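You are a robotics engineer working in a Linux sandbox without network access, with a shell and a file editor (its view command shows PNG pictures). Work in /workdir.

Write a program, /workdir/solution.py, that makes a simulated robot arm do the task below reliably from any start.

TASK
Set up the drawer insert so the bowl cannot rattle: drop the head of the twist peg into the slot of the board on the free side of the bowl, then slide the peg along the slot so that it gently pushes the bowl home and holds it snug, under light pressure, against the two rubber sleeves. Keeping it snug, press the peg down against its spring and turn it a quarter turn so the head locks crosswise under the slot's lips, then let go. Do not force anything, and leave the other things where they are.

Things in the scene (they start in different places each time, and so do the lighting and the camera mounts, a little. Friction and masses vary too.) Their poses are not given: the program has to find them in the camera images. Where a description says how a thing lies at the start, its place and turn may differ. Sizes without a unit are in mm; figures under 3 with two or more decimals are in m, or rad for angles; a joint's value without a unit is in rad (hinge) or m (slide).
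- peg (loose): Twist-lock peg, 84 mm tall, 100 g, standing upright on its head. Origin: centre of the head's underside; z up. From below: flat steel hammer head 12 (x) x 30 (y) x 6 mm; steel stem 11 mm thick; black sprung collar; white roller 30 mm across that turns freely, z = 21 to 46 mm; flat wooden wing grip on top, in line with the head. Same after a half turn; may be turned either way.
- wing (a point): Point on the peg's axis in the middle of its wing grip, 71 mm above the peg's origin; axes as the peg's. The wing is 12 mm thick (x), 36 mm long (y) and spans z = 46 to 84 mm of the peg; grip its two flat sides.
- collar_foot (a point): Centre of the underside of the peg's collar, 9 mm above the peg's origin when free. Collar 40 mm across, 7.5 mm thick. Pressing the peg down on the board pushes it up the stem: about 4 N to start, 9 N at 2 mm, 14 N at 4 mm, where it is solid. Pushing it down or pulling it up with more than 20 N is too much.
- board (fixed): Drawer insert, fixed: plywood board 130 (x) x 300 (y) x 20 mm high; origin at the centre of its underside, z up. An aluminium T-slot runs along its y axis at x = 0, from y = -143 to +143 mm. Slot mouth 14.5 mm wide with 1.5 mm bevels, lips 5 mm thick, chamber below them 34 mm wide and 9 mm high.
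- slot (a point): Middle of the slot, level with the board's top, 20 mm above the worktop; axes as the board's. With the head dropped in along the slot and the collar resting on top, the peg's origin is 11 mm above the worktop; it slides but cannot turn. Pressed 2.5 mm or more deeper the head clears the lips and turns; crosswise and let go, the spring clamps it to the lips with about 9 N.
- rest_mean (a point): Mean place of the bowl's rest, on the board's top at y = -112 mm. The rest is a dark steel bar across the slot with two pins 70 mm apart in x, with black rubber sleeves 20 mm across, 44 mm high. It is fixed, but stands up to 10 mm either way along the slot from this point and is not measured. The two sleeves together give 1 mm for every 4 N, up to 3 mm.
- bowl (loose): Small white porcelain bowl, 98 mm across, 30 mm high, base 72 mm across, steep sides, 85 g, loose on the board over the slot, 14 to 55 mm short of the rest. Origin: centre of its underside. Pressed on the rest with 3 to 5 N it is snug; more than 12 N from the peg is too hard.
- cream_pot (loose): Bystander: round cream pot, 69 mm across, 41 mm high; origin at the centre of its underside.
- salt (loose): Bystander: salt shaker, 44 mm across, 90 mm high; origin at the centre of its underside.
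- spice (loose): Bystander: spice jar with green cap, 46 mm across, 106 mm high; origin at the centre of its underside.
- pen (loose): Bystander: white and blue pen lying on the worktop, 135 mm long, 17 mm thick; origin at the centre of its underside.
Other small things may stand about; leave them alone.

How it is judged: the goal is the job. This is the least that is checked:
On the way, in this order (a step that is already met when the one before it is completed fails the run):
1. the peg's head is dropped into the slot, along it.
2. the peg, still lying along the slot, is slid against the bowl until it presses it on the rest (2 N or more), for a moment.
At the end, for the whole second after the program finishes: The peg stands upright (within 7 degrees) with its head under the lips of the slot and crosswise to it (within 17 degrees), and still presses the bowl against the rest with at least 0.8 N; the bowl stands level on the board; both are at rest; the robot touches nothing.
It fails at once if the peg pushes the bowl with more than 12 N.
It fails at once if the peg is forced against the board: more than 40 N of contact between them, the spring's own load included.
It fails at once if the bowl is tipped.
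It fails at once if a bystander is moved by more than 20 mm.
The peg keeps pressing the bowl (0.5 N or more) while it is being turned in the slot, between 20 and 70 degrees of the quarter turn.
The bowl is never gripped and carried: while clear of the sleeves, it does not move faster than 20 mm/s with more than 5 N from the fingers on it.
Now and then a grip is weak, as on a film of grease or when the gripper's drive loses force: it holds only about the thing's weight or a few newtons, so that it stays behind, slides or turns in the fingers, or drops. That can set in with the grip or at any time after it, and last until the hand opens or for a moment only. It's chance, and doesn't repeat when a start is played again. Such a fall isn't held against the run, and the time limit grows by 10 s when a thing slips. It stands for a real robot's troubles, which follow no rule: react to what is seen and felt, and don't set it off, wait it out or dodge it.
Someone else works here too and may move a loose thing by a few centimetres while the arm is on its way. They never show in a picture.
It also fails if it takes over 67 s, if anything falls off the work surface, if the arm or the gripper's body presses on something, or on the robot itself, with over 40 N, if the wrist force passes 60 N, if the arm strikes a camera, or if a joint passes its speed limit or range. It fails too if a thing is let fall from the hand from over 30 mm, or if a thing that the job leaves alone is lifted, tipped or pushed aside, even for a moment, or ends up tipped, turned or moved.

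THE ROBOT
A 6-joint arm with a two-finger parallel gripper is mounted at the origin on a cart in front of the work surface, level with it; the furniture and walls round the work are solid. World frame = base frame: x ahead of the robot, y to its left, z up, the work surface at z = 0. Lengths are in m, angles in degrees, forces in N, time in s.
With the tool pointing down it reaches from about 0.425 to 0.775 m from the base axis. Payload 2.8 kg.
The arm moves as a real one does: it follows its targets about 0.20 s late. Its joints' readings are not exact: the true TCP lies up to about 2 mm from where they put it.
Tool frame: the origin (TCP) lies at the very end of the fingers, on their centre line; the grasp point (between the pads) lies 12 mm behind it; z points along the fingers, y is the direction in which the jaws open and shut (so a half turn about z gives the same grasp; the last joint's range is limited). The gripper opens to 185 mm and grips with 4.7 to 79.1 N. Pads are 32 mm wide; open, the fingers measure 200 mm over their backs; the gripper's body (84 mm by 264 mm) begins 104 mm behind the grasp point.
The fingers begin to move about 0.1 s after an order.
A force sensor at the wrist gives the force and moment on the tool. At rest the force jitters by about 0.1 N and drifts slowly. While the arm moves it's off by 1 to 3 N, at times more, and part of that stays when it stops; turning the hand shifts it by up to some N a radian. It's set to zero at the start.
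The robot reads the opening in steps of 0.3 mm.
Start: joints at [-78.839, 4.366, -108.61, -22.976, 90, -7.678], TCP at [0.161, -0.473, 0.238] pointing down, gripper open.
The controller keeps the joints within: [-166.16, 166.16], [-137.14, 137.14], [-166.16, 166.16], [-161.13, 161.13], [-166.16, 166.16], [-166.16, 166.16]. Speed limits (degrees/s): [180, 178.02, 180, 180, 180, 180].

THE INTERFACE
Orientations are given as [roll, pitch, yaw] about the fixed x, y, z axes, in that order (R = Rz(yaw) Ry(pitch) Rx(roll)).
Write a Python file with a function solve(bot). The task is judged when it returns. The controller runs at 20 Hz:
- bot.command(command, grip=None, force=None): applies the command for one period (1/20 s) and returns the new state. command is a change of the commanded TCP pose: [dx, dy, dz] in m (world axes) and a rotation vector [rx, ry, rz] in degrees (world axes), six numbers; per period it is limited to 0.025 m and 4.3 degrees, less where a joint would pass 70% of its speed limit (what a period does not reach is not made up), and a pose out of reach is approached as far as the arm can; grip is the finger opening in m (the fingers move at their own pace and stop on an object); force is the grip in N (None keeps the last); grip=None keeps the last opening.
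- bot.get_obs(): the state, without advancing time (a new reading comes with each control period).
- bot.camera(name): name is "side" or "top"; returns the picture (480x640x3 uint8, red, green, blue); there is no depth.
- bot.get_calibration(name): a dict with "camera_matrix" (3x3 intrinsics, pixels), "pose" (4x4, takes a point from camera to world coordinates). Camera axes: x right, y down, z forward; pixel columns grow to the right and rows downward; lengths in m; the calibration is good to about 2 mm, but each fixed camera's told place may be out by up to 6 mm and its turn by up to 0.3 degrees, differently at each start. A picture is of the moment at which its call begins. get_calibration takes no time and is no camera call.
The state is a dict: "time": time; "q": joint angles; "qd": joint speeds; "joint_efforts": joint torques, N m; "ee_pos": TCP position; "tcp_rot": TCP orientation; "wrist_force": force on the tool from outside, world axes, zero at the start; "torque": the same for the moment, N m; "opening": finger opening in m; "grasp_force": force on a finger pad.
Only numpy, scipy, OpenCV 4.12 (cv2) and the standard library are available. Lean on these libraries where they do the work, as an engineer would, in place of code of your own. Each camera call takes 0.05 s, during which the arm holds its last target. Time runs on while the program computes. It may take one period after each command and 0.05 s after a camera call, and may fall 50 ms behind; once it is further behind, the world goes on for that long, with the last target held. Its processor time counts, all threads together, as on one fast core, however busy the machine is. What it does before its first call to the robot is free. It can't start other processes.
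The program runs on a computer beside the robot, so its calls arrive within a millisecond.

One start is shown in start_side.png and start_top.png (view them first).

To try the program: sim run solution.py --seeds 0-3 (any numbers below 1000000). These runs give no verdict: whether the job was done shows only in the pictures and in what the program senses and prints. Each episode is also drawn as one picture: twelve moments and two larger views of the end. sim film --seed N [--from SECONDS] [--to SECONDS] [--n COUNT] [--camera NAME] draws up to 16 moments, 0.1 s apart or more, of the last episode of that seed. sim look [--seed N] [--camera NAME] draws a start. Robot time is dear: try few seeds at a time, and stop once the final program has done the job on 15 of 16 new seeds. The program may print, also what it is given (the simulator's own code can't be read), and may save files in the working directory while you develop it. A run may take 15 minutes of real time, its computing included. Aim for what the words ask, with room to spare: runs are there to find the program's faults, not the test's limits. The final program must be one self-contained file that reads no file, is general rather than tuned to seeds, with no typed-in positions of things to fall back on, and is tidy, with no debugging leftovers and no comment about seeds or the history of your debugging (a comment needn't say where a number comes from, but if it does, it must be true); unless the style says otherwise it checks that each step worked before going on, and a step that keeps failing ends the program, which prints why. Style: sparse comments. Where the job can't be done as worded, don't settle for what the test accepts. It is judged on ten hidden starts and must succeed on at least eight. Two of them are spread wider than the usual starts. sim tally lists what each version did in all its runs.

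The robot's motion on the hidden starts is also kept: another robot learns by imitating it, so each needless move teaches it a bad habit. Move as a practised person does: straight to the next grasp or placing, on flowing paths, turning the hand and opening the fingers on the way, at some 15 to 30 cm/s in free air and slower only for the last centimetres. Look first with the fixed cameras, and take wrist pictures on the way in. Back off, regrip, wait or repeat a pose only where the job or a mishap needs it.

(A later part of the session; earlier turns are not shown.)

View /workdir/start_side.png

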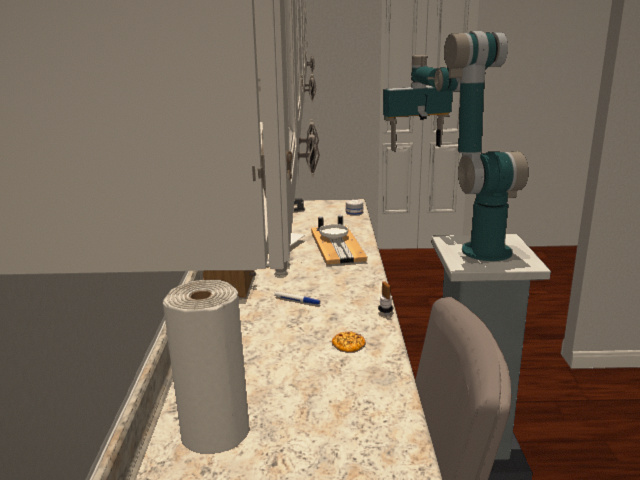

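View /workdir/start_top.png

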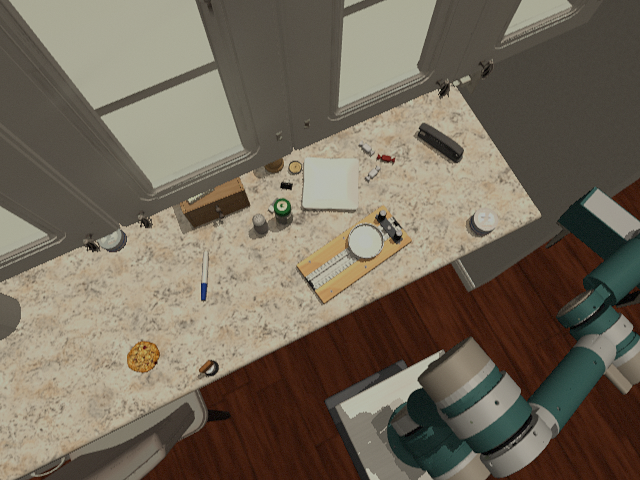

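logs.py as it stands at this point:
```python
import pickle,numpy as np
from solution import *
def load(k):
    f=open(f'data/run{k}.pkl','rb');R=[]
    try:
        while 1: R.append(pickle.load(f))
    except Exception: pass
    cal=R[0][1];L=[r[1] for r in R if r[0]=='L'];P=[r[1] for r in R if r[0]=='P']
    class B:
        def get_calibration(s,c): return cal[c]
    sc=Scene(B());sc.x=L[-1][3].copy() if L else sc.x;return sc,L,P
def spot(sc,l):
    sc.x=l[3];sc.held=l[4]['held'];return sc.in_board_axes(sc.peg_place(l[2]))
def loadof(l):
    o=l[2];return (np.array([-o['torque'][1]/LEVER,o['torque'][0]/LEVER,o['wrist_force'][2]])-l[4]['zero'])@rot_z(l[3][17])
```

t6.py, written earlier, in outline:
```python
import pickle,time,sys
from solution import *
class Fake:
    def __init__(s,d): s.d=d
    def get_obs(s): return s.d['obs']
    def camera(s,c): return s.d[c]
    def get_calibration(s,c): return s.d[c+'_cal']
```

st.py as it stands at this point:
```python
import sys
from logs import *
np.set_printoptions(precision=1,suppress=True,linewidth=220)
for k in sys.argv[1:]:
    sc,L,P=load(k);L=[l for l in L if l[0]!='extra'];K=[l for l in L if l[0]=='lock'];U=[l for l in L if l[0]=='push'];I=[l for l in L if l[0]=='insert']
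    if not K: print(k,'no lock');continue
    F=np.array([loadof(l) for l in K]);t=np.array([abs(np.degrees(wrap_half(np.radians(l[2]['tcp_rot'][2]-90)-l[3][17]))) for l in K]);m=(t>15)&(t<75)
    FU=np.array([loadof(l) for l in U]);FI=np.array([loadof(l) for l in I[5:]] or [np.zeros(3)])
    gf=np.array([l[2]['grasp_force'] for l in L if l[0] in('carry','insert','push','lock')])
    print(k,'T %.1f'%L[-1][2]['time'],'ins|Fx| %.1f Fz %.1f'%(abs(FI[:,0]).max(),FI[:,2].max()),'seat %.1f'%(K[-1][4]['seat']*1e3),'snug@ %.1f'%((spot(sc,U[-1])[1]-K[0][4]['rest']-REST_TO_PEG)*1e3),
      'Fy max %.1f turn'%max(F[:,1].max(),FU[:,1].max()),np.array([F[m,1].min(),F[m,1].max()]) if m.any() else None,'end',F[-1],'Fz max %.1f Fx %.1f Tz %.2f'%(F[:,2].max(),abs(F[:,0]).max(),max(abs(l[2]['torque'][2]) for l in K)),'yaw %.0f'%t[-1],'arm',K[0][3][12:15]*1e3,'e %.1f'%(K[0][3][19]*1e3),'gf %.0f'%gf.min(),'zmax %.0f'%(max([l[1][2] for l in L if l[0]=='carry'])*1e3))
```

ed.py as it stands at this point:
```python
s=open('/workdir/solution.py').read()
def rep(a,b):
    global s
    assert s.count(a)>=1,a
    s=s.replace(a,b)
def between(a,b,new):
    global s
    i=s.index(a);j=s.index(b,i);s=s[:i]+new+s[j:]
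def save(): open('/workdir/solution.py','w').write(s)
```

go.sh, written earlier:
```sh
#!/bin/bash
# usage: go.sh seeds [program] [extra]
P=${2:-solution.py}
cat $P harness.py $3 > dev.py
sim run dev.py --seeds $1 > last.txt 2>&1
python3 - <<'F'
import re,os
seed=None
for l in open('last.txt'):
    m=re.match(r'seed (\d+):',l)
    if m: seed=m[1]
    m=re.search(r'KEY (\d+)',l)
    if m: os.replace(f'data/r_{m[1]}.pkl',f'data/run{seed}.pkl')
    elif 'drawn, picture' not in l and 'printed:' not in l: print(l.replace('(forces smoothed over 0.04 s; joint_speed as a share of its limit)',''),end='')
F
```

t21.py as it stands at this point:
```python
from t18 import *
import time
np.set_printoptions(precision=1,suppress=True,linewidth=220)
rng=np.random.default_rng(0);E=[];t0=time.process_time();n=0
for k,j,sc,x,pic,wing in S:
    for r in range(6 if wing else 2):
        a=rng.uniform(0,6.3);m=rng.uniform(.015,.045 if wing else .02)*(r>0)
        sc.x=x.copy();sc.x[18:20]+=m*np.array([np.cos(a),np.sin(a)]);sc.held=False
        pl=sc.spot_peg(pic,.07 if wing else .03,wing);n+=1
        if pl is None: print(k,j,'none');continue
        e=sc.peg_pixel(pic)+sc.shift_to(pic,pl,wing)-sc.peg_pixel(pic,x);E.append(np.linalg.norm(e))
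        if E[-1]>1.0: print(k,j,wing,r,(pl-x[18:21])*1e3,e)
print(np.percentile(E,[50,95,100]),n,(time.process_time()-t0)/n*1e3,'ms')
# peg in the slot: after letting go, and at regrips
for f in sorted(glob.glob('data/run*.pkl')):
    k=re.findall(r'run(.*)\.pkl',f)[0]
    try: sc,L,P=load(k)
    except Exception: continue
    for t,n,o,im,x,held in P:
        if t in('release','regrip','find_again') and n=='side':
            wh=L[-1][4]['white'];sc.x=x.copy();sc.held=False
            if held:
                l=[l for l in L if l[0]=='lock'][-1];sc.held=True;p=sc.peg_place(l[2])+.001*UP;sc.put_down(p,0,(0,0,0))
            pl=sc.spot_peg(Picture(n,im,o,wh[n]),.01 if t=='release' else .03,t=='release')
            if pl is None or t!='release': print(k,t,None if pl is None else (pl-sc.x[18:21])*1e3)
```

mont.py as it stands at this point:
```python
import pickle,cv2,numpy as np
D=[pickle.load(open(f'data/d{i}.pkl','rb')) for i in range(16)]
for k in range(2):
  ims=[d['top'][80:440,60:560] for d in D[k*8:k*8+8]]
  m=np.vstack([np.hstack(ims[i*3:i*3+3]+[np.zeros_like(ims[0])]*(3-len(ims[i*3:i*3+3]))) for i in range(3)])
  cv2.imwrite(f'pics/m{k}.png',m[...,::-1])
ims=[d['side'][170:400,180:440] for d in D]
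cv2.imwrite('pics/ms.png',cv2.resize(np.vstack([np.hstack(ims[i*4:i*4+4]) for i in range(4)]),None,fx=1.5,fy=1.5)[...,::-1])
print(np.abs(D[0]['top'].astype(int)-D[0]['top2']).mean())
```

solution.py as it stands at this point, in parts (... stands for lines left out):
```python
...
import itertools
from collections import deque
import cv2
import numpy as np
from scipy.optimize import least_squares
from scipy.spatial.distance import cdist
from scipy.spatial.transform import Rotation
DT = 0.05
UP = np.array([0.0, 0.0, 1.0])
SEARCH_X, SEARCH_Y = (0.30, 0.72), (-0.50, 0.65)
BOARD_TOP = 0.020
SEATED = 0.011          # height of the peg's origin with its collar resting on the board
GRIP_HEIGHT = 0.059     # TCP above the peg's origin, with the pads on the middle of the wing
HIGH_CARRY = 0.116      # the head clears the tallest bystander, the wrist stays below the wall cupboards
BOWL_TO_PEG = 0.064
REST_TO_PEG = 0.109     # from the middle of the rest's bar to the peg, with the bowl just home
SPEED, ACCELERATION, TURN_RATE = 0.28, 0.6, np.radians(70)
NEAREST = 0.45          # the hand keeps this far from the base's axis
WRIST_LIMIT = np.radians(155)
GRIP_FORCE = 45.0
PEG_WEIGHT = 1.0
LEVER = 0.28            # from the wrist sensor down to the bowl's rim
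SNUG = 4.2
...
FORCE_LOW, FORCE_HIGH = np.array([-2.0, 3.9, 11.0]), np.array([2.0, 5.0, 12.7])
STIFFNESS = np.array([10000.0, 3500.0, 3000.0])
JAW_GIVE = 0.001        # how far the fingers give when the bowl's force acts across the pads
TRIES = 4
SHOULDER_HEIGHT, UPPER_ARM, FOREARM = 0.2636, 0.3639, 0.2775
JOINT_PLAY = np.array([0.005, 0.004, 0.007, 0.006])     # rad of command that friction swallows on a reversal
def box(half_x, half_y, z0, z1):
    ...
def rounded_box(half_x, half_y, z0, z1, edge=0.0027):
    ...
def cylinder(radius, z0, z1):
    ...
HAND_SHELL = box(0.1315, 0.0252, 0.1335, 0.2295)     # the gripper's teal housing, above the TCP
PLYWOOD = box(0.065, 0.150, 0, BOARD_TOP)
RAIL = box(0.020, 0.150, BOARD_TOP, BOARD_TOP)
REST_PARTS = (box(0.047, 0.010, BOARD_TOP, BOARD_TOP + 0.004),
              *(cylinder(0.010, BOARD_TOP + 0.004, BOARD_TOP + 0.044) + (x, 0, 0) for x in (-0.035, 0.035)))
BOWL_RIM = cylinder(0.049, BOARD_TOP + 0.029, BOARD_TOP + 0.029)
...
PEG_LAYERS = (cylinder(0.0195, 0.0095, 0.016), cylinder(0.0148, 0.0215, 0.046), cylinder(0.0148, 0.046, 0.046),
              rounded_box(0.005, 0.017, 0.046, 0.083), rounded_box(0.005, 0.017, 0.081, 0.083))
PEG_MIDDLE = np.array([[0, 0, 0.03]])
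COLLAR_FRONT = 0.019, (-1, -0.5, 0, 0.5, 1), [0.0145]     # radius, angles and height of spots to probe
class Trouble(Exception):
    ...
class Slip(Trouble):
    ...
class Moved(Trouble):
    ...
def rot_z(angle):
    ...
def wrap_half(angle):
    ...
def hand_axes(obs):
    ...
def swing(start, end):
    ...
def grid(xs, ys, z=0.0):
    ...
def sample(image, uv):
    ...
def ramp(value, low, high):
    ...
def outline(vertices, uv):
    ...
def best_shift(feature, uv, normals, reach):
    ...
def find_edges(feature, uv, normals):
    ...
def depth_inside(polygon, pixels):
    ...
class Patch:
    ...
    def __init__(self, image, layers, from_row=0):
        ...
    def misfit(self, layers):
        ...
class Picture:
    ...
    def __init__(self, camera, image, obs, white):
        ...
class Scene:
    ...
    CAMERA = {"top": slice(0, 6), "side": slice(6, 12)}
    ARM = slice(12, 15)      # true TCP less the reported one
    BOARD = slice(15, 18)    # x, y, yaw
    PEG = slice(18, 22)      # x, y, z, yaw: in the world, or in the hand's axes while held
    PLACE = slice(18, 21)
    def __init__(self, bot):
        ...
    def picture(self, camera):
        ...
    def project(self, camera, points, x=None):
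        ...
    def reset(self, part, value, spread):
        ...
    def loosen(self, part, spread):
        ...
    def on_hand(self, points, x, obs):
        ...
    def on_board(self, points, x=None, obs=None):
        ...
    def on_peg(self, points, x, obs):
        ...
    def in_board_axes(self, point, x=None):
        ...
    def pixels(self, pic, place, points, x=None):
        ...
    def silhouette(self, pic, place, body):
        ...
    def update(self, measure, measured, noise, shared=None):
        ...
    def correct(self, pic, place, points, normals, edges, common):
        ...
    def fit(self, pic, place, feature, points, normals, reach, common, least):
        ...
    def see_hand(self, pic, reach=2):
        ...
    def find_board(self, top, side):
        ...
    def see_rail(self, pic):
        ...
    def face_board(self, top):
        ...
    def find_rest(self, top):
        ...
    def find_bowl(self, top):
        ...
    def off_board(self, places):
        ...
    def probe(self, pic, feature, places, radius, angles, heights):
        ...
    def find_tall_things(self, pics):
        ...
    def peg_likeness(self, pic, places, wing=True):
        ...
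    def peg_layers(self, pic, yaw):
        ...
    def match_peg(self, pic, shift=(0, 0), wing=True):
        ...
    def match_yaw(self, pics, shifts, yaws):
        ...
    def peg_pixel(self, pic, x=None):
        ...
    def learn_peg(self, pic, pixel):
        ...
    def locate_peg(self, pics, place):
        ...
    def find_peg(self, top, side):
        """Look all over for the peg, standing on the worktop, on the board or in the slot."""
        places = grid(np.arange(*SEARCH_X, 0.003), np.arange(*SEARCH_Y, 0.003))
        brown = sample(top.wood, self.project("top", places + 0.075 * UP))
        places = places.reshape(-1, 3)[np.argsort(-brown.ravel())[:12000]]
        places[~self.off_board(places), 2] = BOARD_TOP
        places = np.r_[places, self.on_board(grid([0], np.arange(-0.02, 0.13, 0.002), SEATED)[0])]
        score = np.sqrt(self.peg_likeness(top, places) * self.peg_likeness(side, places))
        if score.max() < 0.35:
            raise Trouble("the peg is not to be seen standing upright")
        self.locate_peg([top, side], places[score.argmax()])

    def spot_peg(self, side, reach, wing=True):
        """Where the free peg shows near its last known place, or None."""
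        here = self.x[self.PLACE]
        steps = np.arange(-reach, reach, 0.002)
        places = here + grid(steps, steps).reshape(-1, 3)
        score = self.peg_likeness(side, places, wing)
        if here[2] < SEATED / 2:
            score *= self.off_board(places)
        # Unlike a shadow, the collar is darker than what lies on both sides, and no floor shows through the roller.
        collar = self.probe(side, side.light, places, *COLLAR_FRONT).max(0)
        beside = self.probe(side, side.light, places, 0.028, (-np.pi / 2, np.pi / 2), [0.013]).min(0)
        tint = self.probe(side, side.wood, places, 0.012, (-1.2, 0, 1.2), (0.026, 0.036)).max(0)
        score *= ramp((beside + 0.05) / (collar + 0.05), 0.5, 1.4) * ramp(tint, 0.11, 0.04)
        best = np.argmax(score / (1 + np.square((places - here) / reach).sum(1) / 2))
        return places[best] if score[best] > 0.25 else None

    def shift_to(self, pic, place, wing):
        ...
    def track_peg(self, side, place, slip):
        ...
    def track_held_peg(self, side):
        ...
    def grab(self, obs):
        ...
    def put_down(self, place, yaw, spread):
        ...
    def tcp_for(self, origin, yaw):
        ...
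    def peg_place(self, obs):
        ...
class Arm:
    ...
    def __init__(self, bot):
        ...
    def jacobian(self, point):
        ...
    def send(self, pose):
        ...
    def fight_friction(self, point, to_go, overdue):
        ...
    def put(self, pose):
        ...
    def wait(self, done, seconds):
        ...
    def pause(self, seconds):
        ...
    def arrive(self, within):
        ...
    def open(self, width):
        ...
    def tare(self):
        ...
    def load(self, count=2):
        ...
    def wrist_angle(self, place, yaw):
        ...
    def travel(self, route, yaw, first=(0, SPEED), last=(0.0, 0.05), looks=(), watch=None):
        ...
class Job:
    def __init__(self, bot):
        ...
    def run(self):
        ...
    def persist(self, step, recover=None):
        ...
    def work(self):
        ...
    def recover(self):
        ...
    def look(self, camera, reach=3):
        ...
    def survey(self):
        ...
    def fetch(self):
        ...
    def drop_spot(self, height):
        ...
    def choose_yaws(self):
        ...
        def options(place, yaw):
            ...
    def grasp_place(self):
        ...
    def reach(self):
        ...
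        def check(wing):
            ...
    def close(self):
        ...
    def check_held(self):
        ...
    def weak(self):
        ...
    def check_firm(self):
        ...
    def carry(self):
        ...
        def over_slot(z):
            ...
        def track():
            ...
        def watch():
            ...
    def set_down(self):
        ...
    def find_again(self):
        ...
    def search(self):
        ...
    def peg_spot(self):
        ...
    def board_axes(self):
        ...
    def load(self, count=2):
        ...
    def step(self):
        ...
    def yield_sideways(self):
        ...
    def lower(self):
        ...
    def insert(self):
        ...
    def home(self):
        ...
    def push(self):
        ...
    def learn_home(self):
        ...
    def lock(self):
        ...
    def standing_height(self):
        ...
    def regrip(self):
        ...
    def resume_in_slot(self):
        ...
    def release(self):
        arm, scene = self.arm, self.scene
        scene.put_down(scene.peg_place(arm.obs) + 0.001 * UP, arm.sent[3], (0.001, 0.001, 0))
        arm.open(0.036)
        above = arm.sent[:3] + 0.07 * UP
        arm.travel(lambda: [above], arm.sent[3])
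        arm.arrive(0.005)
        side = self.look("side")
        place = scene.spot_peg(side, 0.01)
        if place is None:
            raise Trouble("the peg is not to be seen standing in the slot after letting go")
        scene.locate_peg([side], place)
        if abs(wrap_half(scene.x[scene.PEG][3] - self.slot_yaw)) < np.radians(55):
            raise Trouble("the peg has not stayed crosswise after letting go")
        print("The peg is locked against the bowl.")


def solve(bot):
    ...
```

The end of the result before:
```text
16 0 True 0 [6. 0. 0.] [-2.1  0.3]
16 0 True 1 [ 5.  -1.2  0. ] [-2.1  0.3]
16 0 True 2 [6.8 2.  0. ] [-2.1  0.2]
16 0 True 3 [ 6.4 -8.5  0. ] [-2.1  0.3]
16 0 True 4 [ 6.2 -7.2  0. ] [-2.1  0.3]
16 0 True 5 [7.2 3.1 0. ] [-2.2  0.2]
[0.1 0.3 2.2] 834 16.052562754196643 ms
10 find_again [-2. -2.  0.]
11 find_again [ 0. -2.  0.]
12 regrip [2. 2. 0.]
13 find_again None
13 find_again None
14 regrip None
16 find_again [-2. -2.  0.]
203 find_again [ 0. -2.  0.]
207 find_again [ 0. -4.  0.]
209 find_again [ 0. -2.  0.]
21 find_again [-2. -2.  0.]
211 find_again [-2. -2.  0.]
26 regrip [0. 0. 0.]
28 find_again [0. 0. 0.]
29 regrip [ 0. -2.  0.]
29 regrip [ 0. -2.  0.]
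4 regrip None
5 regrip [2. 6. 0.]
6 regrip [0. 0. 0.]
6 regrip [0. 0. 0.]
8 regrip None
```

```bash
cd /workdir && cat > t22.py <<'E'
from logs import *
from t6 import crop
np.set_printoptions(precision=2,suppress=True,linewidth=220)
ims=[]
for k in (4,8,14,5,26,29):
    sc,L,P=load(k)
    for t,n,o,im,x,held in P:
        if t=='regrip' and n=='side':
            wh=L[-1][4]['white'];sc.x=x.copy();sc.held=held;pic=Picture(n,im,o,wh[n])
            st=np.arange(-.04,.04,.002);pl=x[18:21]+grid(st,st).reshape(-1,3);s=sc.peg_likeness(pic,pl,False);p=pl[[s.argmax()]*2]
            print(k,held,x[18:21],s.max(),(p[0]-x[18:21])*1e3,sc.probe(pic,pic.light,p,*COLLAR_FRONT)[:,0],sc.probe(pic,pic.light,p,.028,(-1.57,1.57),[.013])[:,0],sc.probe(pic,pic.wood,p,0.012, (-1.2, 0, 1.2), (0.026, 0.036))[:,0],sc.spot_peg(pic,.04,False))
            ims.append(crop(sc,pic,im,sc.on_peg,[sc.silhouette(pic,sc.on_peg,PEG_LAYERS[k])[0] for k in (0,3)],[0,0,.05],44,70,6))
cv2.imwrite('pics/c.png',np.hstack(ims)[...,::-1])
E
python3 t22.py
```

View /workdir/pics/c.png

```text
4 False [0.48 0.06 0.01] 0.5330233 [-34. -28.   0.] [0.42 0.41 0.42 0.47 0.53] [0.48 0.53] [ 0.13 -0.02 -0.03 -0.02 -0.01 -0.  ] None
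8 False [ 0.46 -0.02  0.01] 0.5092115 [ 28. -40.   0.] [0.49 0.49 0.49 0.43 0.44] [0.51 0.61] [-0.01 -0.01 -0.02 -0.03  0.02 -0.03] [ 0.49 -0.06  0.01]
14 False [ 0.48 -0.01  0.01] 0.59796304 [-26.  38.   0.] [0.35 0.35 0.39 0.47 0.46] [0.35 0.72] [ 0.17  0.12  0.12  0.17 -0.06  0.11] None
5 False [ 0.48 -0.08  0.01] 1.0 [2. 6. 0.] [0.12 0.07 0.13 0.1  0.07] [0.78 0.62] [ 0.   -0.   -0.01  0.   -0.   -0.  ] [ 0.48 -0.08  0.01]
26 False [ 0.47 -0.15  0.01] 1.0 [-2.  2.  0.] [0.19 0.06 0.08 0.09 0.07] [0.46 0.49] [-0.03 -0.03 -0.04 -0.04 -0.04 -0.04] [ 0.47 -0.15  0.01]
29 False [0.49 0.05 0.01] 0.75970703 [ 0. -6.  0.] [0.28 0.28 0.29 0.27 0.28] [0.75 0.61] [-0.03 -0.03 -0.04 -0.03 -0.03 -0.03] [0.49 0.05 0.01]
29 False [0.49 0.05 0.01] 0.76502496 [ 0. -2.  0.] [0.28 0.26 0.27 0.28 0.29] [0.58 0.53] [-0.04 -0.03 -0.04 -0.04 -0.04 -0.03] [0.49 0.05 0.01]
```

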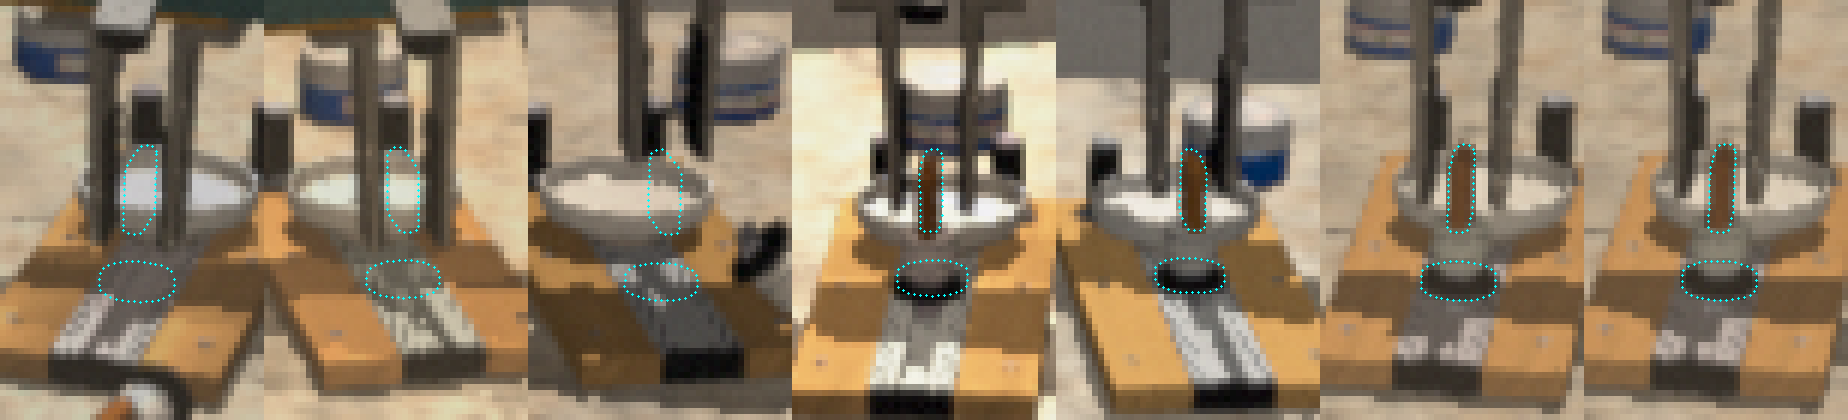

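```bash
cd /workdir && awk 'length>120' solution.py; md5sum solution.py; ./go.sh 210; ./go.sh 215; python3 st.py 210 215
```

```text
53c8410ee89275d05b04991188308be1  solution.py
seed 210: ran (20.73 s, 0.08 s of it while the program computed)
  peaks : {'wrist_N': 15.19, 'joint_speed': 0.28}; upsets: ['peg was moved 23 mm at 3.2 s']
    3.4 s: the peg has moved; trying again
    The peg is locked against the bowl.
1 run
seed 215: ran (18.88 s, 0.08 s of it while the program computed)
  peaks : {'wrist_N': 12.47, 'joint_speed': 0.28}; upsets: ['peg was moved 25 mm at 2.7 s']
    3.1 s: the peg has moved; trying again
    Stopped: the peg is not to be seen standing in the slot after letting go
1 run
210 T 19.4 ins|Fx| 0.6 Fz 3.4 seat 10.8 snug@ -1.7 Fy max 6.1 turn [3.3 5. ] end [-0.   4.1 11.2] Fz max 14.2 Fx 7.5 Tz 0.06 yaw 89 arm [0.3 0.  0.6] e 0.7 gf 45 zmax 107
215 T 17.5 ins|Fx| 0.6 Fz 2.6 seat 11.2 snug@ 0.1 Fy max 6.2 turn [3.6 4.5] end [ 0.2  3.3 11.7] Fz max 12.8 Fx 3.5 Tz 0.04 yaw 89 arm [0.2 0.2 0.5] e -0.5 gf 45 zmax 108
```

```bash
cd /workdir && cat > t23.py <<'E'
from logs import *
from t6 import crop
import glob,re
np.set_printoptions(precision=2,suppress=True,linewidth=220)
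O=[]
for f in sorted(glob.glob('data/run*.pkl')):
    k=re.findall(r'run(.*)\.pkl',f)[0]
    try: sc,L,P=load(k)
    except Exception: continue
    for t,n,o,im,x,held in P:
        if t=='release':
            wh=L[-1][4]['white'];sc.x=x.copy();sc.held=False;pic=Picture(n,im,o,wh[n])
            if held:
                l=[l for l in L if l[0]=='lock'][-1];sc.held=True;p=sc.peg_place(l[2])+.001*UP;sc.put_down(p,0,(0,0,0))
            st=np.arange(-.01,.01,.002);pl=sc.x[18:21]+grid(st,st).reshape(-1,3);s=sc.peg_likeness(pic,pl);p=pl[[s.argmax()]*2]
            O.append((s.max(),k,sc.peg_likeness(pic,pl,False).max(),sc.probe(pic,pic.light,p,*COLLAR_FRONT)[:,0],sc.probe(pic,pic.light,p,.028,(-1.57,1.57),[.013])[:,0],sc.probe(pic,pic.light,p,.012,(-1.1,0,1.1),[.043])[:,0],sc.probe(pic,pic.wood,p,0,[0],(.06,.071,.082))[:,0],sc.probe(pic,pic.wood,p,0.012, (-1.2, 0, 1.2), (0.026, 0.036))[:,0].max(),crop(sc,pic,im,sc.on_peg,[],[0,0,.05],44,70,6)))
O.sort(key=lambda o:o[0])
for o in O[:6]: print(*o[:-1])
cv2.imwrite('pics/c.png',np.hstack([o[-1] for o in O[:6]])[...,::-1])
E
python3 t23.py
```

View /workdir/pics/c.png

```text
0.32254967 215 0.5316816 [0.54 0.45 0.43 0.46 0.45] [0.53 0.63] [0.65 0.65 0.66] [0.07 0.08 0.12] 0.059275538
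0.5524911 10 0.6490992 [0.36 0.36 0.39 0.49 0.58] [0.69 0.54] [0.72 0.74 0.74] [0.13 0.14 0.12] 0.07511618
0.55478185 212 0.76466507 [0.34 0.28 0.31 0.31 0.36] [0.89 0.41] [0.52 0.5  0.48] [0.12 0.12 0.08] -0.02874382
0.5925067 206 0.7844092 [0.48 0.38 0.32 0.3  0.38] [0.58 0.73] [0.5  0.67 0.7 ] [0.15 0.16 0.1 ] -0.020054398
0.63540477 201 0.729168 [0.38 0.35 0.35 0.38 0.4 ] [0.7 0.5] [0.62 0.61 0.57] [0.15 0.15 0.12] -0.032347154
0.64742947 214 0.72953016 [0.34 0.29 0.3  0.3  0.31] [0.83 0.51] [0.53 0.49 0.44] [0.11 0.12 0.1 ] 0.0076649664
```

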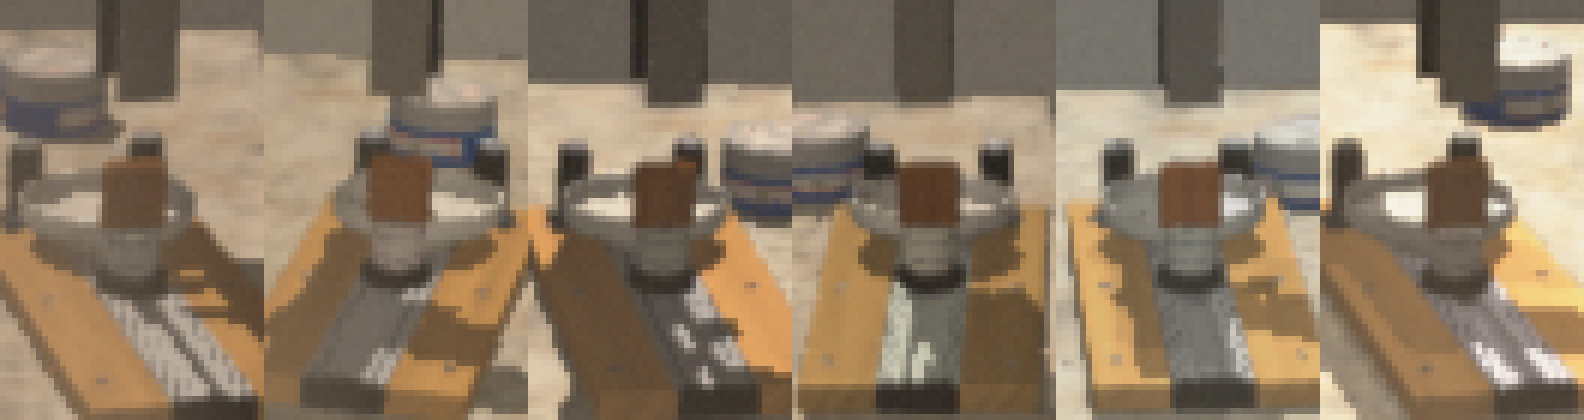

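```bash
cd /workdir && cat > t24.py <<'E'
from t6 import *
import logs
np.set_printoptions(precision=2,suppress=True,linewidth=220)
R=[]
D=[pickle.load(open(f'data/d{i}.pkl','rb')) for i in range(0,96,3)]
for k in(210,215,214):
    s0,L,P=logs.load(k);D.append({'obs':P[0][2],'top':P[0][3],'side':P[1][3],'top_cal':s0.calibration['top'],'side_cal':s0.calibration['side']})
for d in D:
    sc=Scene(Fake(d));top,side=sc.picture('top'),sc.picture('side');sc.see_hand(top,7);sc.see_hand(side,7);sc.find_board(top,side);sc.find_peg(top,side)
    p=sc.x[18:21][None].repeat(2,0);r=[]
    for pic in(side,top):
        g=pic.image.mean(2);w=np.mean(sc.white[pic.camera])
        r+=[w,np.median(sc.probe(pic,pic.light,p,*COLLAR_FRONT)[:,0])*w,*np.percentile(g,[.02,.2]),*np.percentile(pic.image.reshape(-1,3),.05,axis=0)]
    R.append(r)
R=np.array(R);print(R[np.argsort(R[:,1]/R[:,0])].round().astype(int))
E
OMP_NUM_THREADS=1 python3 t24.py
```

```text
[[183  13   6  20   8  10   0 181  77  20  27  18  21  10]
 [168  13   8  19   9  10   0 164  65   8  19  13  10   1]
 [180  15  13  25  15  16   2 156  63  12  23  14  16   5]
 [170  15  10  22  12  13   0 163  67   1  17   4   5   1]
 [175  15   9  21  11  12   0 177  75   8  26  15  15   6]
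 [163  15   9  22  11  13   1 164  59  13  28  21  17   7]
 [150  15  10  22  14  12   0 152  45   4  17   8   7   1]
 [178  17   9  19   7  11   0 172  42   1  13   2   3   0]
 [171  17  12  24  16  15   1 164  44   2  15   6   5   1]
 [177  18  14  28  18  18   7 146  47   6  21  10   9   4]
 [173  17   8  21  11  11   0 172  83   8  23  14  12   4]
 [185  19  11  23  11  14   1 169  68  12  24  14  16   6]
 [162  17  10  21  13  12   0 152  71  14  22  16  15   3]
 [190  20  11  22  12  14   0 172  47   1  13   3   2   0]
 [122  13  10  14  10   5   0 144  27   3  14   6   5   0]
 [149  17   9  19  12   9   0 152  63  15  23  18  16   4]
 [150  17   9  17   8   9   0 163  42   2  14   5   5   1]
 [152  17  11  20  14  12   0 155  71  18  26  21  19   8]
 [130  15   9  15   8   5   0 162  45   3  16   8   7   2]
 [160  19  11  21  12  12   0 156  33   1  13   3   4   0]
 [209  28  15  27  14  18   4 182  45   1  14   4   4   1]
 [139  20  13  20  16  12   1 159  49   7  20  11  11   6]
 [153  22  13  21  15  13   0 149  31   3  15   6   5   0]
 [147  24   9  19  10  10   0 157  47   3  15   6   6   1]
 [177  43  16  25  22  16   2 175  61   5  16   8   7   4]
 [171  45  18  21  23  13   1 179  60   1  15   4   4   1]
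 [177  47  23  27  32  18   4 152  38   1  12   3   2   0]
 [210  62  27  31  29  22   6 177  45   1  14   4   4   1]
 [161  50  22  25  27  16   3 163  40   2  16   6   5   1]
 [177  59  22  25  27  17   2 158  53   1  12   3   2   0]
 [218  75  28  32  31  24   7 171  74  22  28  21  21  10]
 [129  47  13  17  14   8   0 158  37   2  15   6   4   2]
 [176  69  11  22  11  13   0 175  53   2  16   5   5   1]
 [155  69  18  23  19  14   2 168  51   4  16   7   6   3]
 [167  95  22  26  32  16   3 174  52   2  14   4   4   1]]
```

```bash
cd /workdir && python3 - <<'E'
from ed import *
rep('if score[best] > 0.25 else None','if score[best] > 0.15 else None')
rep('if score.max() < 0.35:\n            raise Trouble("the peg is not','if score.max() < 0.3:\n            raise Trouble("the peg is not')
rep('place = scene.spot_peg(side, 0.01)','place = scene.spot_peg(side, 0.01, wing=False)')
save()
E
cat > t25.py <<'E'
from logs import *
import glob,re,solution,inspect,textwrap
np.set_printoptions(precision=2,suppress=True,linewidth=220)
src=textwrap.dedent(inspect.getsource(Scene.spot_peg)).replace('return places[best] if score[best] > 0.15 else None','return places[best],score[best]');ns=dict(vars(solution));exec(src,ns);sp=ns['spot_peg']
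O=[];H=[];F=[]
for f in sorted(glob.glob('data/run*.pkl')):
    k=re.findall(r'run(.*)\.pkl',f)[0]
    try: sc,L,P=load(k)
    except Exception: continue
    if not L or len(L[-1][3])!=22: continue
    wh=L[-1][4]['white']
    for t,n,o,im,x,held in P:
        if n!='side': continue
        if t=='release':
            sc.x=x.copy();sc.held=False;pic=Picture(n,im,o,wh[n]);sc.cov=np.eye(22)*1e-8
            if held:
                l=[l for l in L if l[0]=='lock'][-1];sc.held=True;p=sc.peg_place(l[2])+.001*UP;sc.put_down(p,0,(0,0,0))
            p,s=sp(sc,pic,.01,False);sc.locate_peg([pic],p);O.append((s,abs(np.degrees(wrap_half(sc.x[21]-sc.x[17]))),k))
        if t=='carry' and held:
            sc.x=x.copy();sc.held=True;pic=Picture(n,im,o,wh[n]);sl=np.arange(-.026,.012,.001)
            s=sc.peg_likeness(pic,sc.peg_place(o)+sl[:,None]*UP,False)*np.where(abs(sl)<.003,1,.6);H.append((round(float(s.max()),2),round(sl[s.argmax()]*1e3),k))
print('release',[(round(float(a),2),k) for a,b,k in sorted(O)[:5]],sorted(round(b) for a,b,k in O)[:6]);print('held',sorted(H)[:6],[h for h in H if abs(h[1])>3])
E
OMP_NUM_THREADS=1 python3 t25.py
```

```text
release [(0.38, '215'), (0.55, '10'), (0.64, '212'), (0.66, '11'), (0.69, '213')] [72, 76, 80, 82, 82, 82]
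held [(0.32, -3, '8'), (0.43, -18, '14'), (0.43, 2, '14'), (0.45, -3, '4'), (0.46, 2, '4'), (0.48, 2, '4')] [(0.53, -26, '13'), (0.55, -24, '14'), (0.43, -18, '14')]
```

```bash
cd /workdir && md5sum solution.py; ./go.sh 300-307; python3 st.py $(seq 300 307)
```

```text
ddaa090c6e633dfded2cac217ee776b7  solution.py
seed 300: ran (19.77 s, 0.07 s of it while the program computed)
  peaks : {'wrist_N': 12.88, 'joint_speed': 0.28}; upsets: ['peg was moved 15 mm at 3.0 s']
    3.3 s: the peg has moved; trying again
    The peg is locked against the bowl.
seed 301: ran (22.54 s, 0.09 s of it while the program computed)
  peaks : {'wrist_N': 13.94, 'joint_speed': 0.44}; upsets: ['peg was moved 23 mm at 3.5 s']
    3.9 s: the peg has moved; trying again
    The peg is locked against the bowl.
seed 302: ran (20.64 s, 0.09 s of it while the program computed)
  peaks : {'wrist_N': 12.05, 'joint_speed': 0.28}; upsets: ['peg was moved 35 mm at 3.1 s']
    3.5 s: the peg has moved; trying again
    The peg is locked against the bowl.
seed 303: ran (19.27 s, 0.07 s of it while the program computed)
  peaks : {'wrist_N': 12.7, 'joint_speed': 0.28}
    The peg is locked against the bowl.
seed 304: ran (19.12 s, 0.07 s of it while the program computed)
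  peaks : {'wrist_N': 12.83, 'joint_speed': 0.29}
    The peg is locked against the bowl.
seed 305: ran (20.52 s, 0.12 s of it while the program computed)
  peaks : {'wrist_N': 12.55, 'joint_speed': 0.28}; upsets: ['peg was moved 32 mm at 3.1 s']
    3.7 s: the peg has moved; trying again
    The peg is locked against the bowl.
seed 306: ran (21.03 s, 0.08 s of it while the program computed)
  peaks : {'wrist_N': 13.44, 'joint_speed': 0.39}; upsets: ['peg was moved 31 mm at 3.1 s']
    3.7 s: the peg has moved; trying again
    The peg is locked against the bowl.
seed 307: ran (19.84 s, 0.09 s of it while the program computed)
  peaks : {'wrist_N': 12.85, 'joint_speed': 0.28}
    The peg is locked against the bowl.
8 run
300 T 18.4 ins|Fx| 0.6 Fz 3.3 seat 11.0 snug@ -1.1 Fy max 6.4 turn [3.7 5.2] end [ 0.5  4.7 12.6] Fz max 13.5 Fx 7.7 Tz 0.05 yaw 89 arm [-0.3 -0.4  0.6] e 0.4 gf 45 zmax 108
301 T 21.2 ins|Fx| 0.4 Fz 3.0 seat 10.8 snug@ -2.2 Fy max 6.8 turn [5.1 5.9] end [-0.1  4.8 11.7] Fz max 13.7 Fx 2.7 Tz 0.09 yaw 89 arm [ 0.7 -0.3  0.7] e 0.8 gf 45 zmax 107
302 T 19.3 ins|Fx| 0.6 Fz 3.6 seat 11.1 snug@ 2.3 Fy max 4.2 turn [3.5 4.1] end [ 0.5  4.1 12.4] Fz max 12.8 Fx 2.2 Tz 0.05 yaw 89 arm [ 0.4  0.  -0.1] e 0.0 gf 45 zmax 108
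303 T 17.9 ins|Fx| 0.7 Fz 3.2 seat 11.0 snug@ -1.0 Fy max 6.5 turn [4.3 6.1] end [ 0.4  4.9 11.5] Fz max 12.3 Fx 1.3 Tz 0.16 yaw 89 arm [-0.   0.   0.7] e -0.8 gf 45 zmax 108
304 T 17.8 ins|Fx| 0.8 Fz 3.3 seat 10.9 snug@ -1.3 Fy max 6.4 turn [4.1 6. ] end [ 0.3  4.5 11.9] Fz max 12.8 Fx 1.2 Tz 0.06 yaw 90 arm [-0.1  0.2  0.4] e -0.5 gf 45 zmax 107
305 T 19.2 ins|Fx| 0.8 Fz 3.5 seat 11.0 snug@ -1.8 Fy max 5.2 turn [3.6 4.3] end [ 0.4  3.8 12.5] Fz max 13.4 Fx 6.9 Tz 0.05 yaw 89 arm [-0.3 -0.2  0.1] e -0.2 gf 45 zmax 108
306 T 19.7 ins|Fx| 0.3 Fz 3.1 seat 10.7 snug@ -1.5 Fy max 7.2 turn [4.2 7.2] end [ 0.4  4.6 12.4] Fz max 14.2 Fx 2.2 Tz 0.15 yaw 89 arm [-0.2 -0.3 -0.1] e 1.8 gf 45 zmax 176
307 T 18.5 ins|Fx| 1.1 Fz 4.1 seat 10.9 snug@ -1.5 Fy max 5.7 turn [3.5 5.1] end [-0.3  5.1 11.2] Fz max 14.0 Fx 1.6 Tz 0.07 yaw 89 arm [-0.   0.4  0. ] e -0.3 gf 45 zmax 176
```

```bash
cd /workdir && ./go.sh 308-315; python3 st.py $(seq 308 315)
```

```text
seed 308: ran (21.89 s, 0.09 s of it while the program computed)
  peaks : {'wrist_N': 14.13, 'joint_speed': 0.55}; upsets: ['peg was moved 21 mm at 2.8 s']
    3.2 s: the peg has moved; trying again
    9.0 s: the peg has slid in the fingers; trying again
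    The peg is locked against the bowl.
seed 309: ran (20.78 s, 0.08 s of it while the program computed)
  peaks : {'wrist_N': 13.3, 'joint_speed': 0.28}
    The peg is locked against the bowl.
seed 310: ran (18.8 s, 0.1 s of it while the program computed)
  peaks : {'wrist_N': 14.2, 'joint_speed': 0.54}
    The peg is locked against the bowl.
seed 311: ran (19.69 s, 0.09 s of it while the program computed)
  peaks : {'wrist_N': 12.73, 'joint_speed': 0.28}
    The peg is locked against the bowl.
seed 312: ran (20.93 s, 0.08 s of it while the program computed)
  peaks : {'wrist_N': 12.19, 'joint_speed': 0.28}; upsets: ['peg was moved 31 mm at 3.1 s']
    3.3 s: the peg has moved; trying again
    The peg is locked against the bowl.
seed 313: ran (19.92 s, 0.07 s of it while the program computed)
  peaks : {'wrist_N': 13.77, 'joint_speed': 0.28}; upsets: ['peg was moved 16 mm at 3.1 s']
    3.7 s: the peg has moved; trying again
    The peg is locked against the bowl.
seed 314: ran (20.52 s, 0.07 s of it while the program computed)
  peaks : {'wrist_N': 13.93, 'joint_speed': 0.57}; upsets: ['peg was moved 18 mm at 3.2 s']
    3.5 s: the peg has moved; trying again
    The peg is locked against the bowl.
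seed 315: ran (18.63 s, 0.08 s of it while the program computed)
  peaks : {'wrist_N': 13.61, 'joint_speed': 0.28}
    The peg is locked against the bowl.
8 run
308 T 20.5 ins|Fx| 0.3 Fz 2.9 seat 11.0 snug@ -2.8 Fy max 6.2 turn [3.9 5.2] end [ 0.1  4.8 11.9] Fz max 14.0 Fx 1.9 Tz 0.07 yaw 89 arm [-0. -0. -0.] e 0.7 gf 8 zmax 108
309 T 19.4 ins|Fx| 0.5 Fz 3.1 seat 11.2 snug@ -1.5 Fy max 6.3 turn [3.8 6.3] end [-0.3  5.4 11.2] Fz max 13.6 Fx 1.8 Tz 0.05 yaw 89 arm [ 0.4 -0.1  0.7] e -0.6 gf 45 zmax 108
310 T 17.4 ins|Fx| 0.2 Fz 3.2 seat 10.8 snug@ -0.2 Fy max 6.3 turn [4.  6.3] end [ 0.8  6.  14.1] Fz max 14.1 Fx 1.5 Tz 0.26 yaw 89 arm [0.1 0.7 0.1] e 0.3 gf 45 zmax 108
311 T 18.3 ins|Fx| 0.3 Fz 3.1 seat 11.0 snug@ -1.5 Fy max 5.7 turn [3.9 5.3] end [-0.3  5.3 11.8] Fz max 13.4 Fx 3.5 Tz 0.05 yaw 89 arm [ 0.1 -0.1  0.6] e 0.0 gf 45 zmax 176
312 T 19.6 ins|Fx| 0.2 Fz 2.6 seat 10.9 snug@ -2.5 Fy max 5.1 turn [3.4 5. ] end [ 0.   4.8 11.8] Fz max 12.9 Fx 1.7 Tz 0.06 yaw 89 arm [-0.2  0.1  0. ] e -0.2 gf 45 zmax 108
313 T 18.6 ins|Fx| 0.3 Fz 2.9 seat 11.1 snug@ -0.4 Fy max 5.4 turn [3.3 5.4] end [ 0.6  4.8 11.3] Fz max 14.1 Fx 1.6 Tz 0.08 yaw 89 arm [-0.1  0.2  0.2] e 0.5 gf 45 zmax 108
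314 T 19.2 ins|Fx| 0.2 Fz 2.9 seat 10.7 snug@ -3.0 Fy max 6.9 turn [4.6 6.9] end [ 0.8  5.5 11.5] Fz max 14.2 Fx 2.0 Tz 0.08 yaw 89 arm [ 0.8  0.  -0. ] e 0.9 gf 45 zmax 108
315 T 17.3 ins|Fx| 0.6 Fz 2.9 seat 11.0 snug@ -0.3 Fy max 5.9 turn [3.5 5.4] end [ 0.7  4.5 12.8] Fz max 13.4 Fx 2.1 Tz 0.05 yaw 89 arm [-0.1  0.3  0.7] e 0.4 gf 45 zmax 108
```

```bash
cd /workdir && cat > t26.py <<'E'
from logs import *
from t6 import crop
A=[]
for k in range(300,316):
    sc,L,P=load(k);t,n,o,im,x,held=P[-1];sc.x=x.copy();pic=Picture(n,im,o,L[-1][4]['white'][n])
    c=sc.project('side',np.array([[.53,.1,.04]]))[0].astype(int)
    f=lambda i:cv2.resize(i[c[1]-50:c[1]+50,c[0]-62:c[0]+62],None,fx=2,fy=2,interpolation=cv2.INTER_CUBIC)
    a=np.hstack([f(P[1][3]),f(im)]);cv2.putText(a,str(k),(2,14),0,.5,(255,0,0));A.append(a)
cv2.imwrite('pics/c.png',np.vstack([np.hstack(A[i:i+4]) for i in range(0,16,4)])[...,::-1])
E
python3 t26.py; sim run solution.py --seeds 316; sim tally | tail -30; md5sum solution.py; grep -n '#' solution.py; grep -nE 'open\(|seed|debug' solution.py
```

View /workdir/pics/c.png

```text
seed 316: ran (19.49 s, 0.09 s of it while the program computed)
  peaks (forces smoothed over 0.04 s; joint_speed as a share of its limit): {'wrist_N': 14.11, 'joint_speed': 0.28}; upsets: ['peg was moved 19 mm at 3.3 s']
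  printed:
    3.5 s: the peg has moved; trying again
    The peg is locked against the bowl.
seed 316 drawn, picture: /workdir/pics/film_174_316.png
1 run
versions 1-15: 116 runs
version 16, dev.py: 1 runs, on seeds 8; peak wrist force 2 N, highest fall 30 mm, largest shift of a thing to be left alone 0 mm
version 17, dev.py: 1 runs, on seeds 4; peak wrist force 2 N, highest fall 18 mm, largest shift of a thing to be left alone 0 mm
version 18, dev.py: 1 runs, on seeds 5; peak wrist force 14 N, highest fall 4 mm, largest shift of a thing to be left alone 0 mm
version 19, dev.py: 1 runs, on seeds 6; peak wrist force 12 N, highest fall 1 mm, largest shift of a thing to be left alone 0 mm
version 20, dev.py: 1 runs, on seeds 13; peak wrist force 12 N, highest fall 11 mm, largest shift of a thing to be left alone 0 mm
version 21, dev.py: 16 runs, on seeds 16-31; peak wrist force 16 N, highest fall 0 mm, largest shift of a thing to be left alone 0 mm
version 22, dev.py: 2 runs, on seeds 20-21; peak wrist force 14 N, highest fall 0 mm, largest shift of a thing to be left alone 0 mm
version 23, dev.py: 4 runs, on seeds 200-203; peak wrist force 15 N, highest fall 0 mm, largest shift of a thing to be left alone 0 mm
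version 24, dev.py: 12 runs, on seeds 204-215; peak wrist force 15 N, highest fall 0 mm, largest shift of a thing to be left alone 0 mm
version 25, dev.py: 2 runs, on seeds 210,215; peak wrist force 15 N, highest fall 0 mm, largest shift of a thing to be left alone 0 mm
version 26, dev.py: 16 runs, on seeds 300-315; peak wrist force 14 N, highest fall 0 mm, largest shift of a thing to be left alone 0 mm
version 27, solution.py as it stands: 1 runs, on seeds 316; peak wrist force 14 N, highest fall 0 mm, largest shift of a thing to be left alone 0 mm
ddaa090c6e633dfded2cac217ee776b7  solution.py
16:SEATED = 0.011          # height of the peg's origin with its collar resting on the board
17:GRIP_HEIGHT = 0.059     # TCP above the peg's origin, with the pads on the middle of the wing
18:HIGH_CARRY = 0.116      # the head clears the tallest bystander, the wrist stays below the wall cupboards
20:REST_TO_PEG = 0.109     # from the middle of the rest's bar to the peg, with the bowl just home
23:NEAREST = 0.45          # the hand keeps this far from the base's axis
27:LEVER = 0.28            # from the wrist sensor down to the bowl's rim
29:# While locking, across the slot, along it and upwards: the bands for the force and the stiffness in N/m.
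32:JAW_GIVE = 0.001        # how far the fingers give when the bowl's force acts across the pads
36:JOINT_PLAY = np.array([0.005, 0.004, 0.007, 0.006])     # rad of command that friction swallows on a reversal
53:HAND_SHELL = box(0.1315, 0.0252, 0.1335, 0.2295)     # the gripper's teal housing, above the TCP
59:# The peg as it shows in a picture, its edges rounded: collar, roller, roller's top, wing, wing's top.
63:COLLAR_FRONT = 0.019, (-1, -0.5, 0, 0.5, 1), [0.0145]     # radius, angles and height of spots to probe
203:    ARM = slice(12, 15)      # true TCP less the reported one
204:    BOARD = slice(15, 18)    # x, y, yaw
205:    PEG = slice(18, 22)      # x, y, z, yaw: in the world, or in the hand's axes while held
215:        self.bowl = self.rest_y = None     # in the board's axes
393:        roller = (roller.sum(0) - roller.min(0)) / 2     # the wing may cover one of the three
462:        # Unlike a shadow, the collar is darker than what lies on both sides, and no floor shows through the roller.
520:        self.trail = deque([self.sent] * 6, maxlen=6)     # averaged, to round the corners of a route
522:        self.trim = np.zeros(3)         # makes up for a steady miss of the target
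523:        self.play = np.zeros(4)         # added to the first four joints' targets while under load
524:        self.slack = np.zeros(4)        # where each of them stands within its play
555:        # Sideways force is taken from the moment, which shifts far less when the hand turns.
645:        self.slot_yaw = None            # the hand's yaw with the head along the slot
646:        self.turned = 0.0               # how far the hand has turned from there
647:        self.taken_from = None          # the peg's place and the hand's yaw at the last pick-up
649:        self.goal = None                # for the peg's origin, in the board's axes
650:        self.seat = SEATED              # the origin's height at which the collar was felt to touch
651:        self.past = deque(maxlen=5)     # the last goals: the arm follows four periods late
908:        self.goal[2] = self.seat + 0.0012     # clear of the board, so that only the bowl is felt
985:        if abs(turned) < np.radians(10):     # too little of the head is under the lips to trust
993:        arm.pause(0.35)                      # the sleeves may spring the peg back along the slot
595:    def open(self, width):
766:            arm.open(0.024)
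823:        arm.open(0.046)
992:        arm.open(0.030)
1016:        arm.open(0.036)
```

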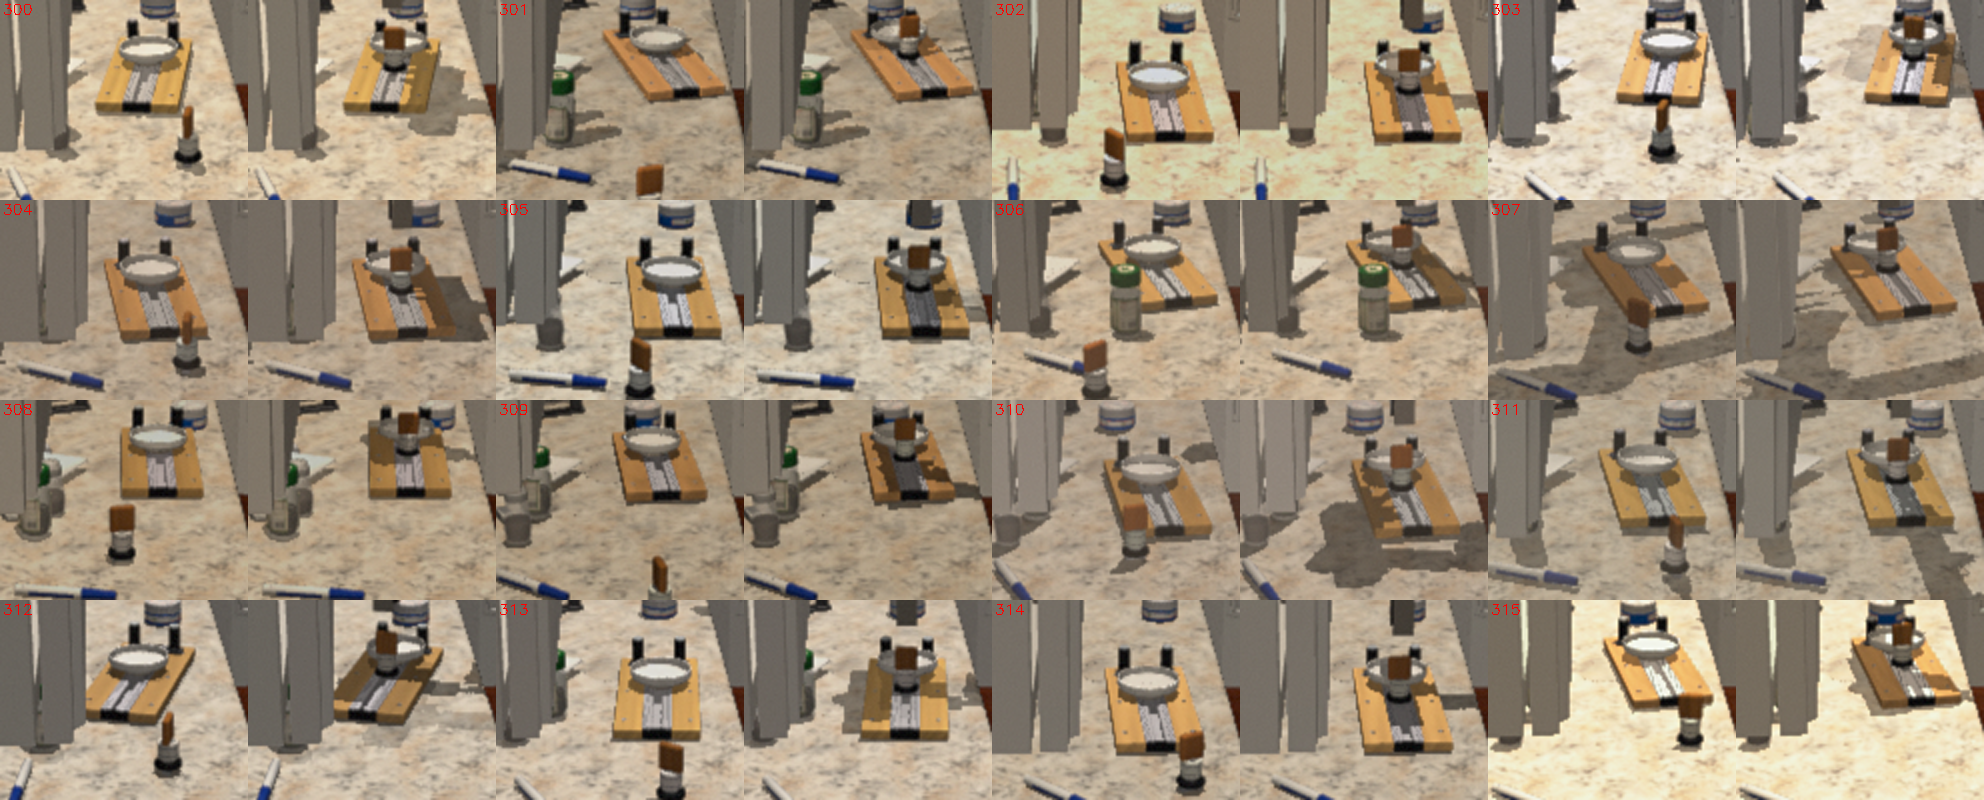

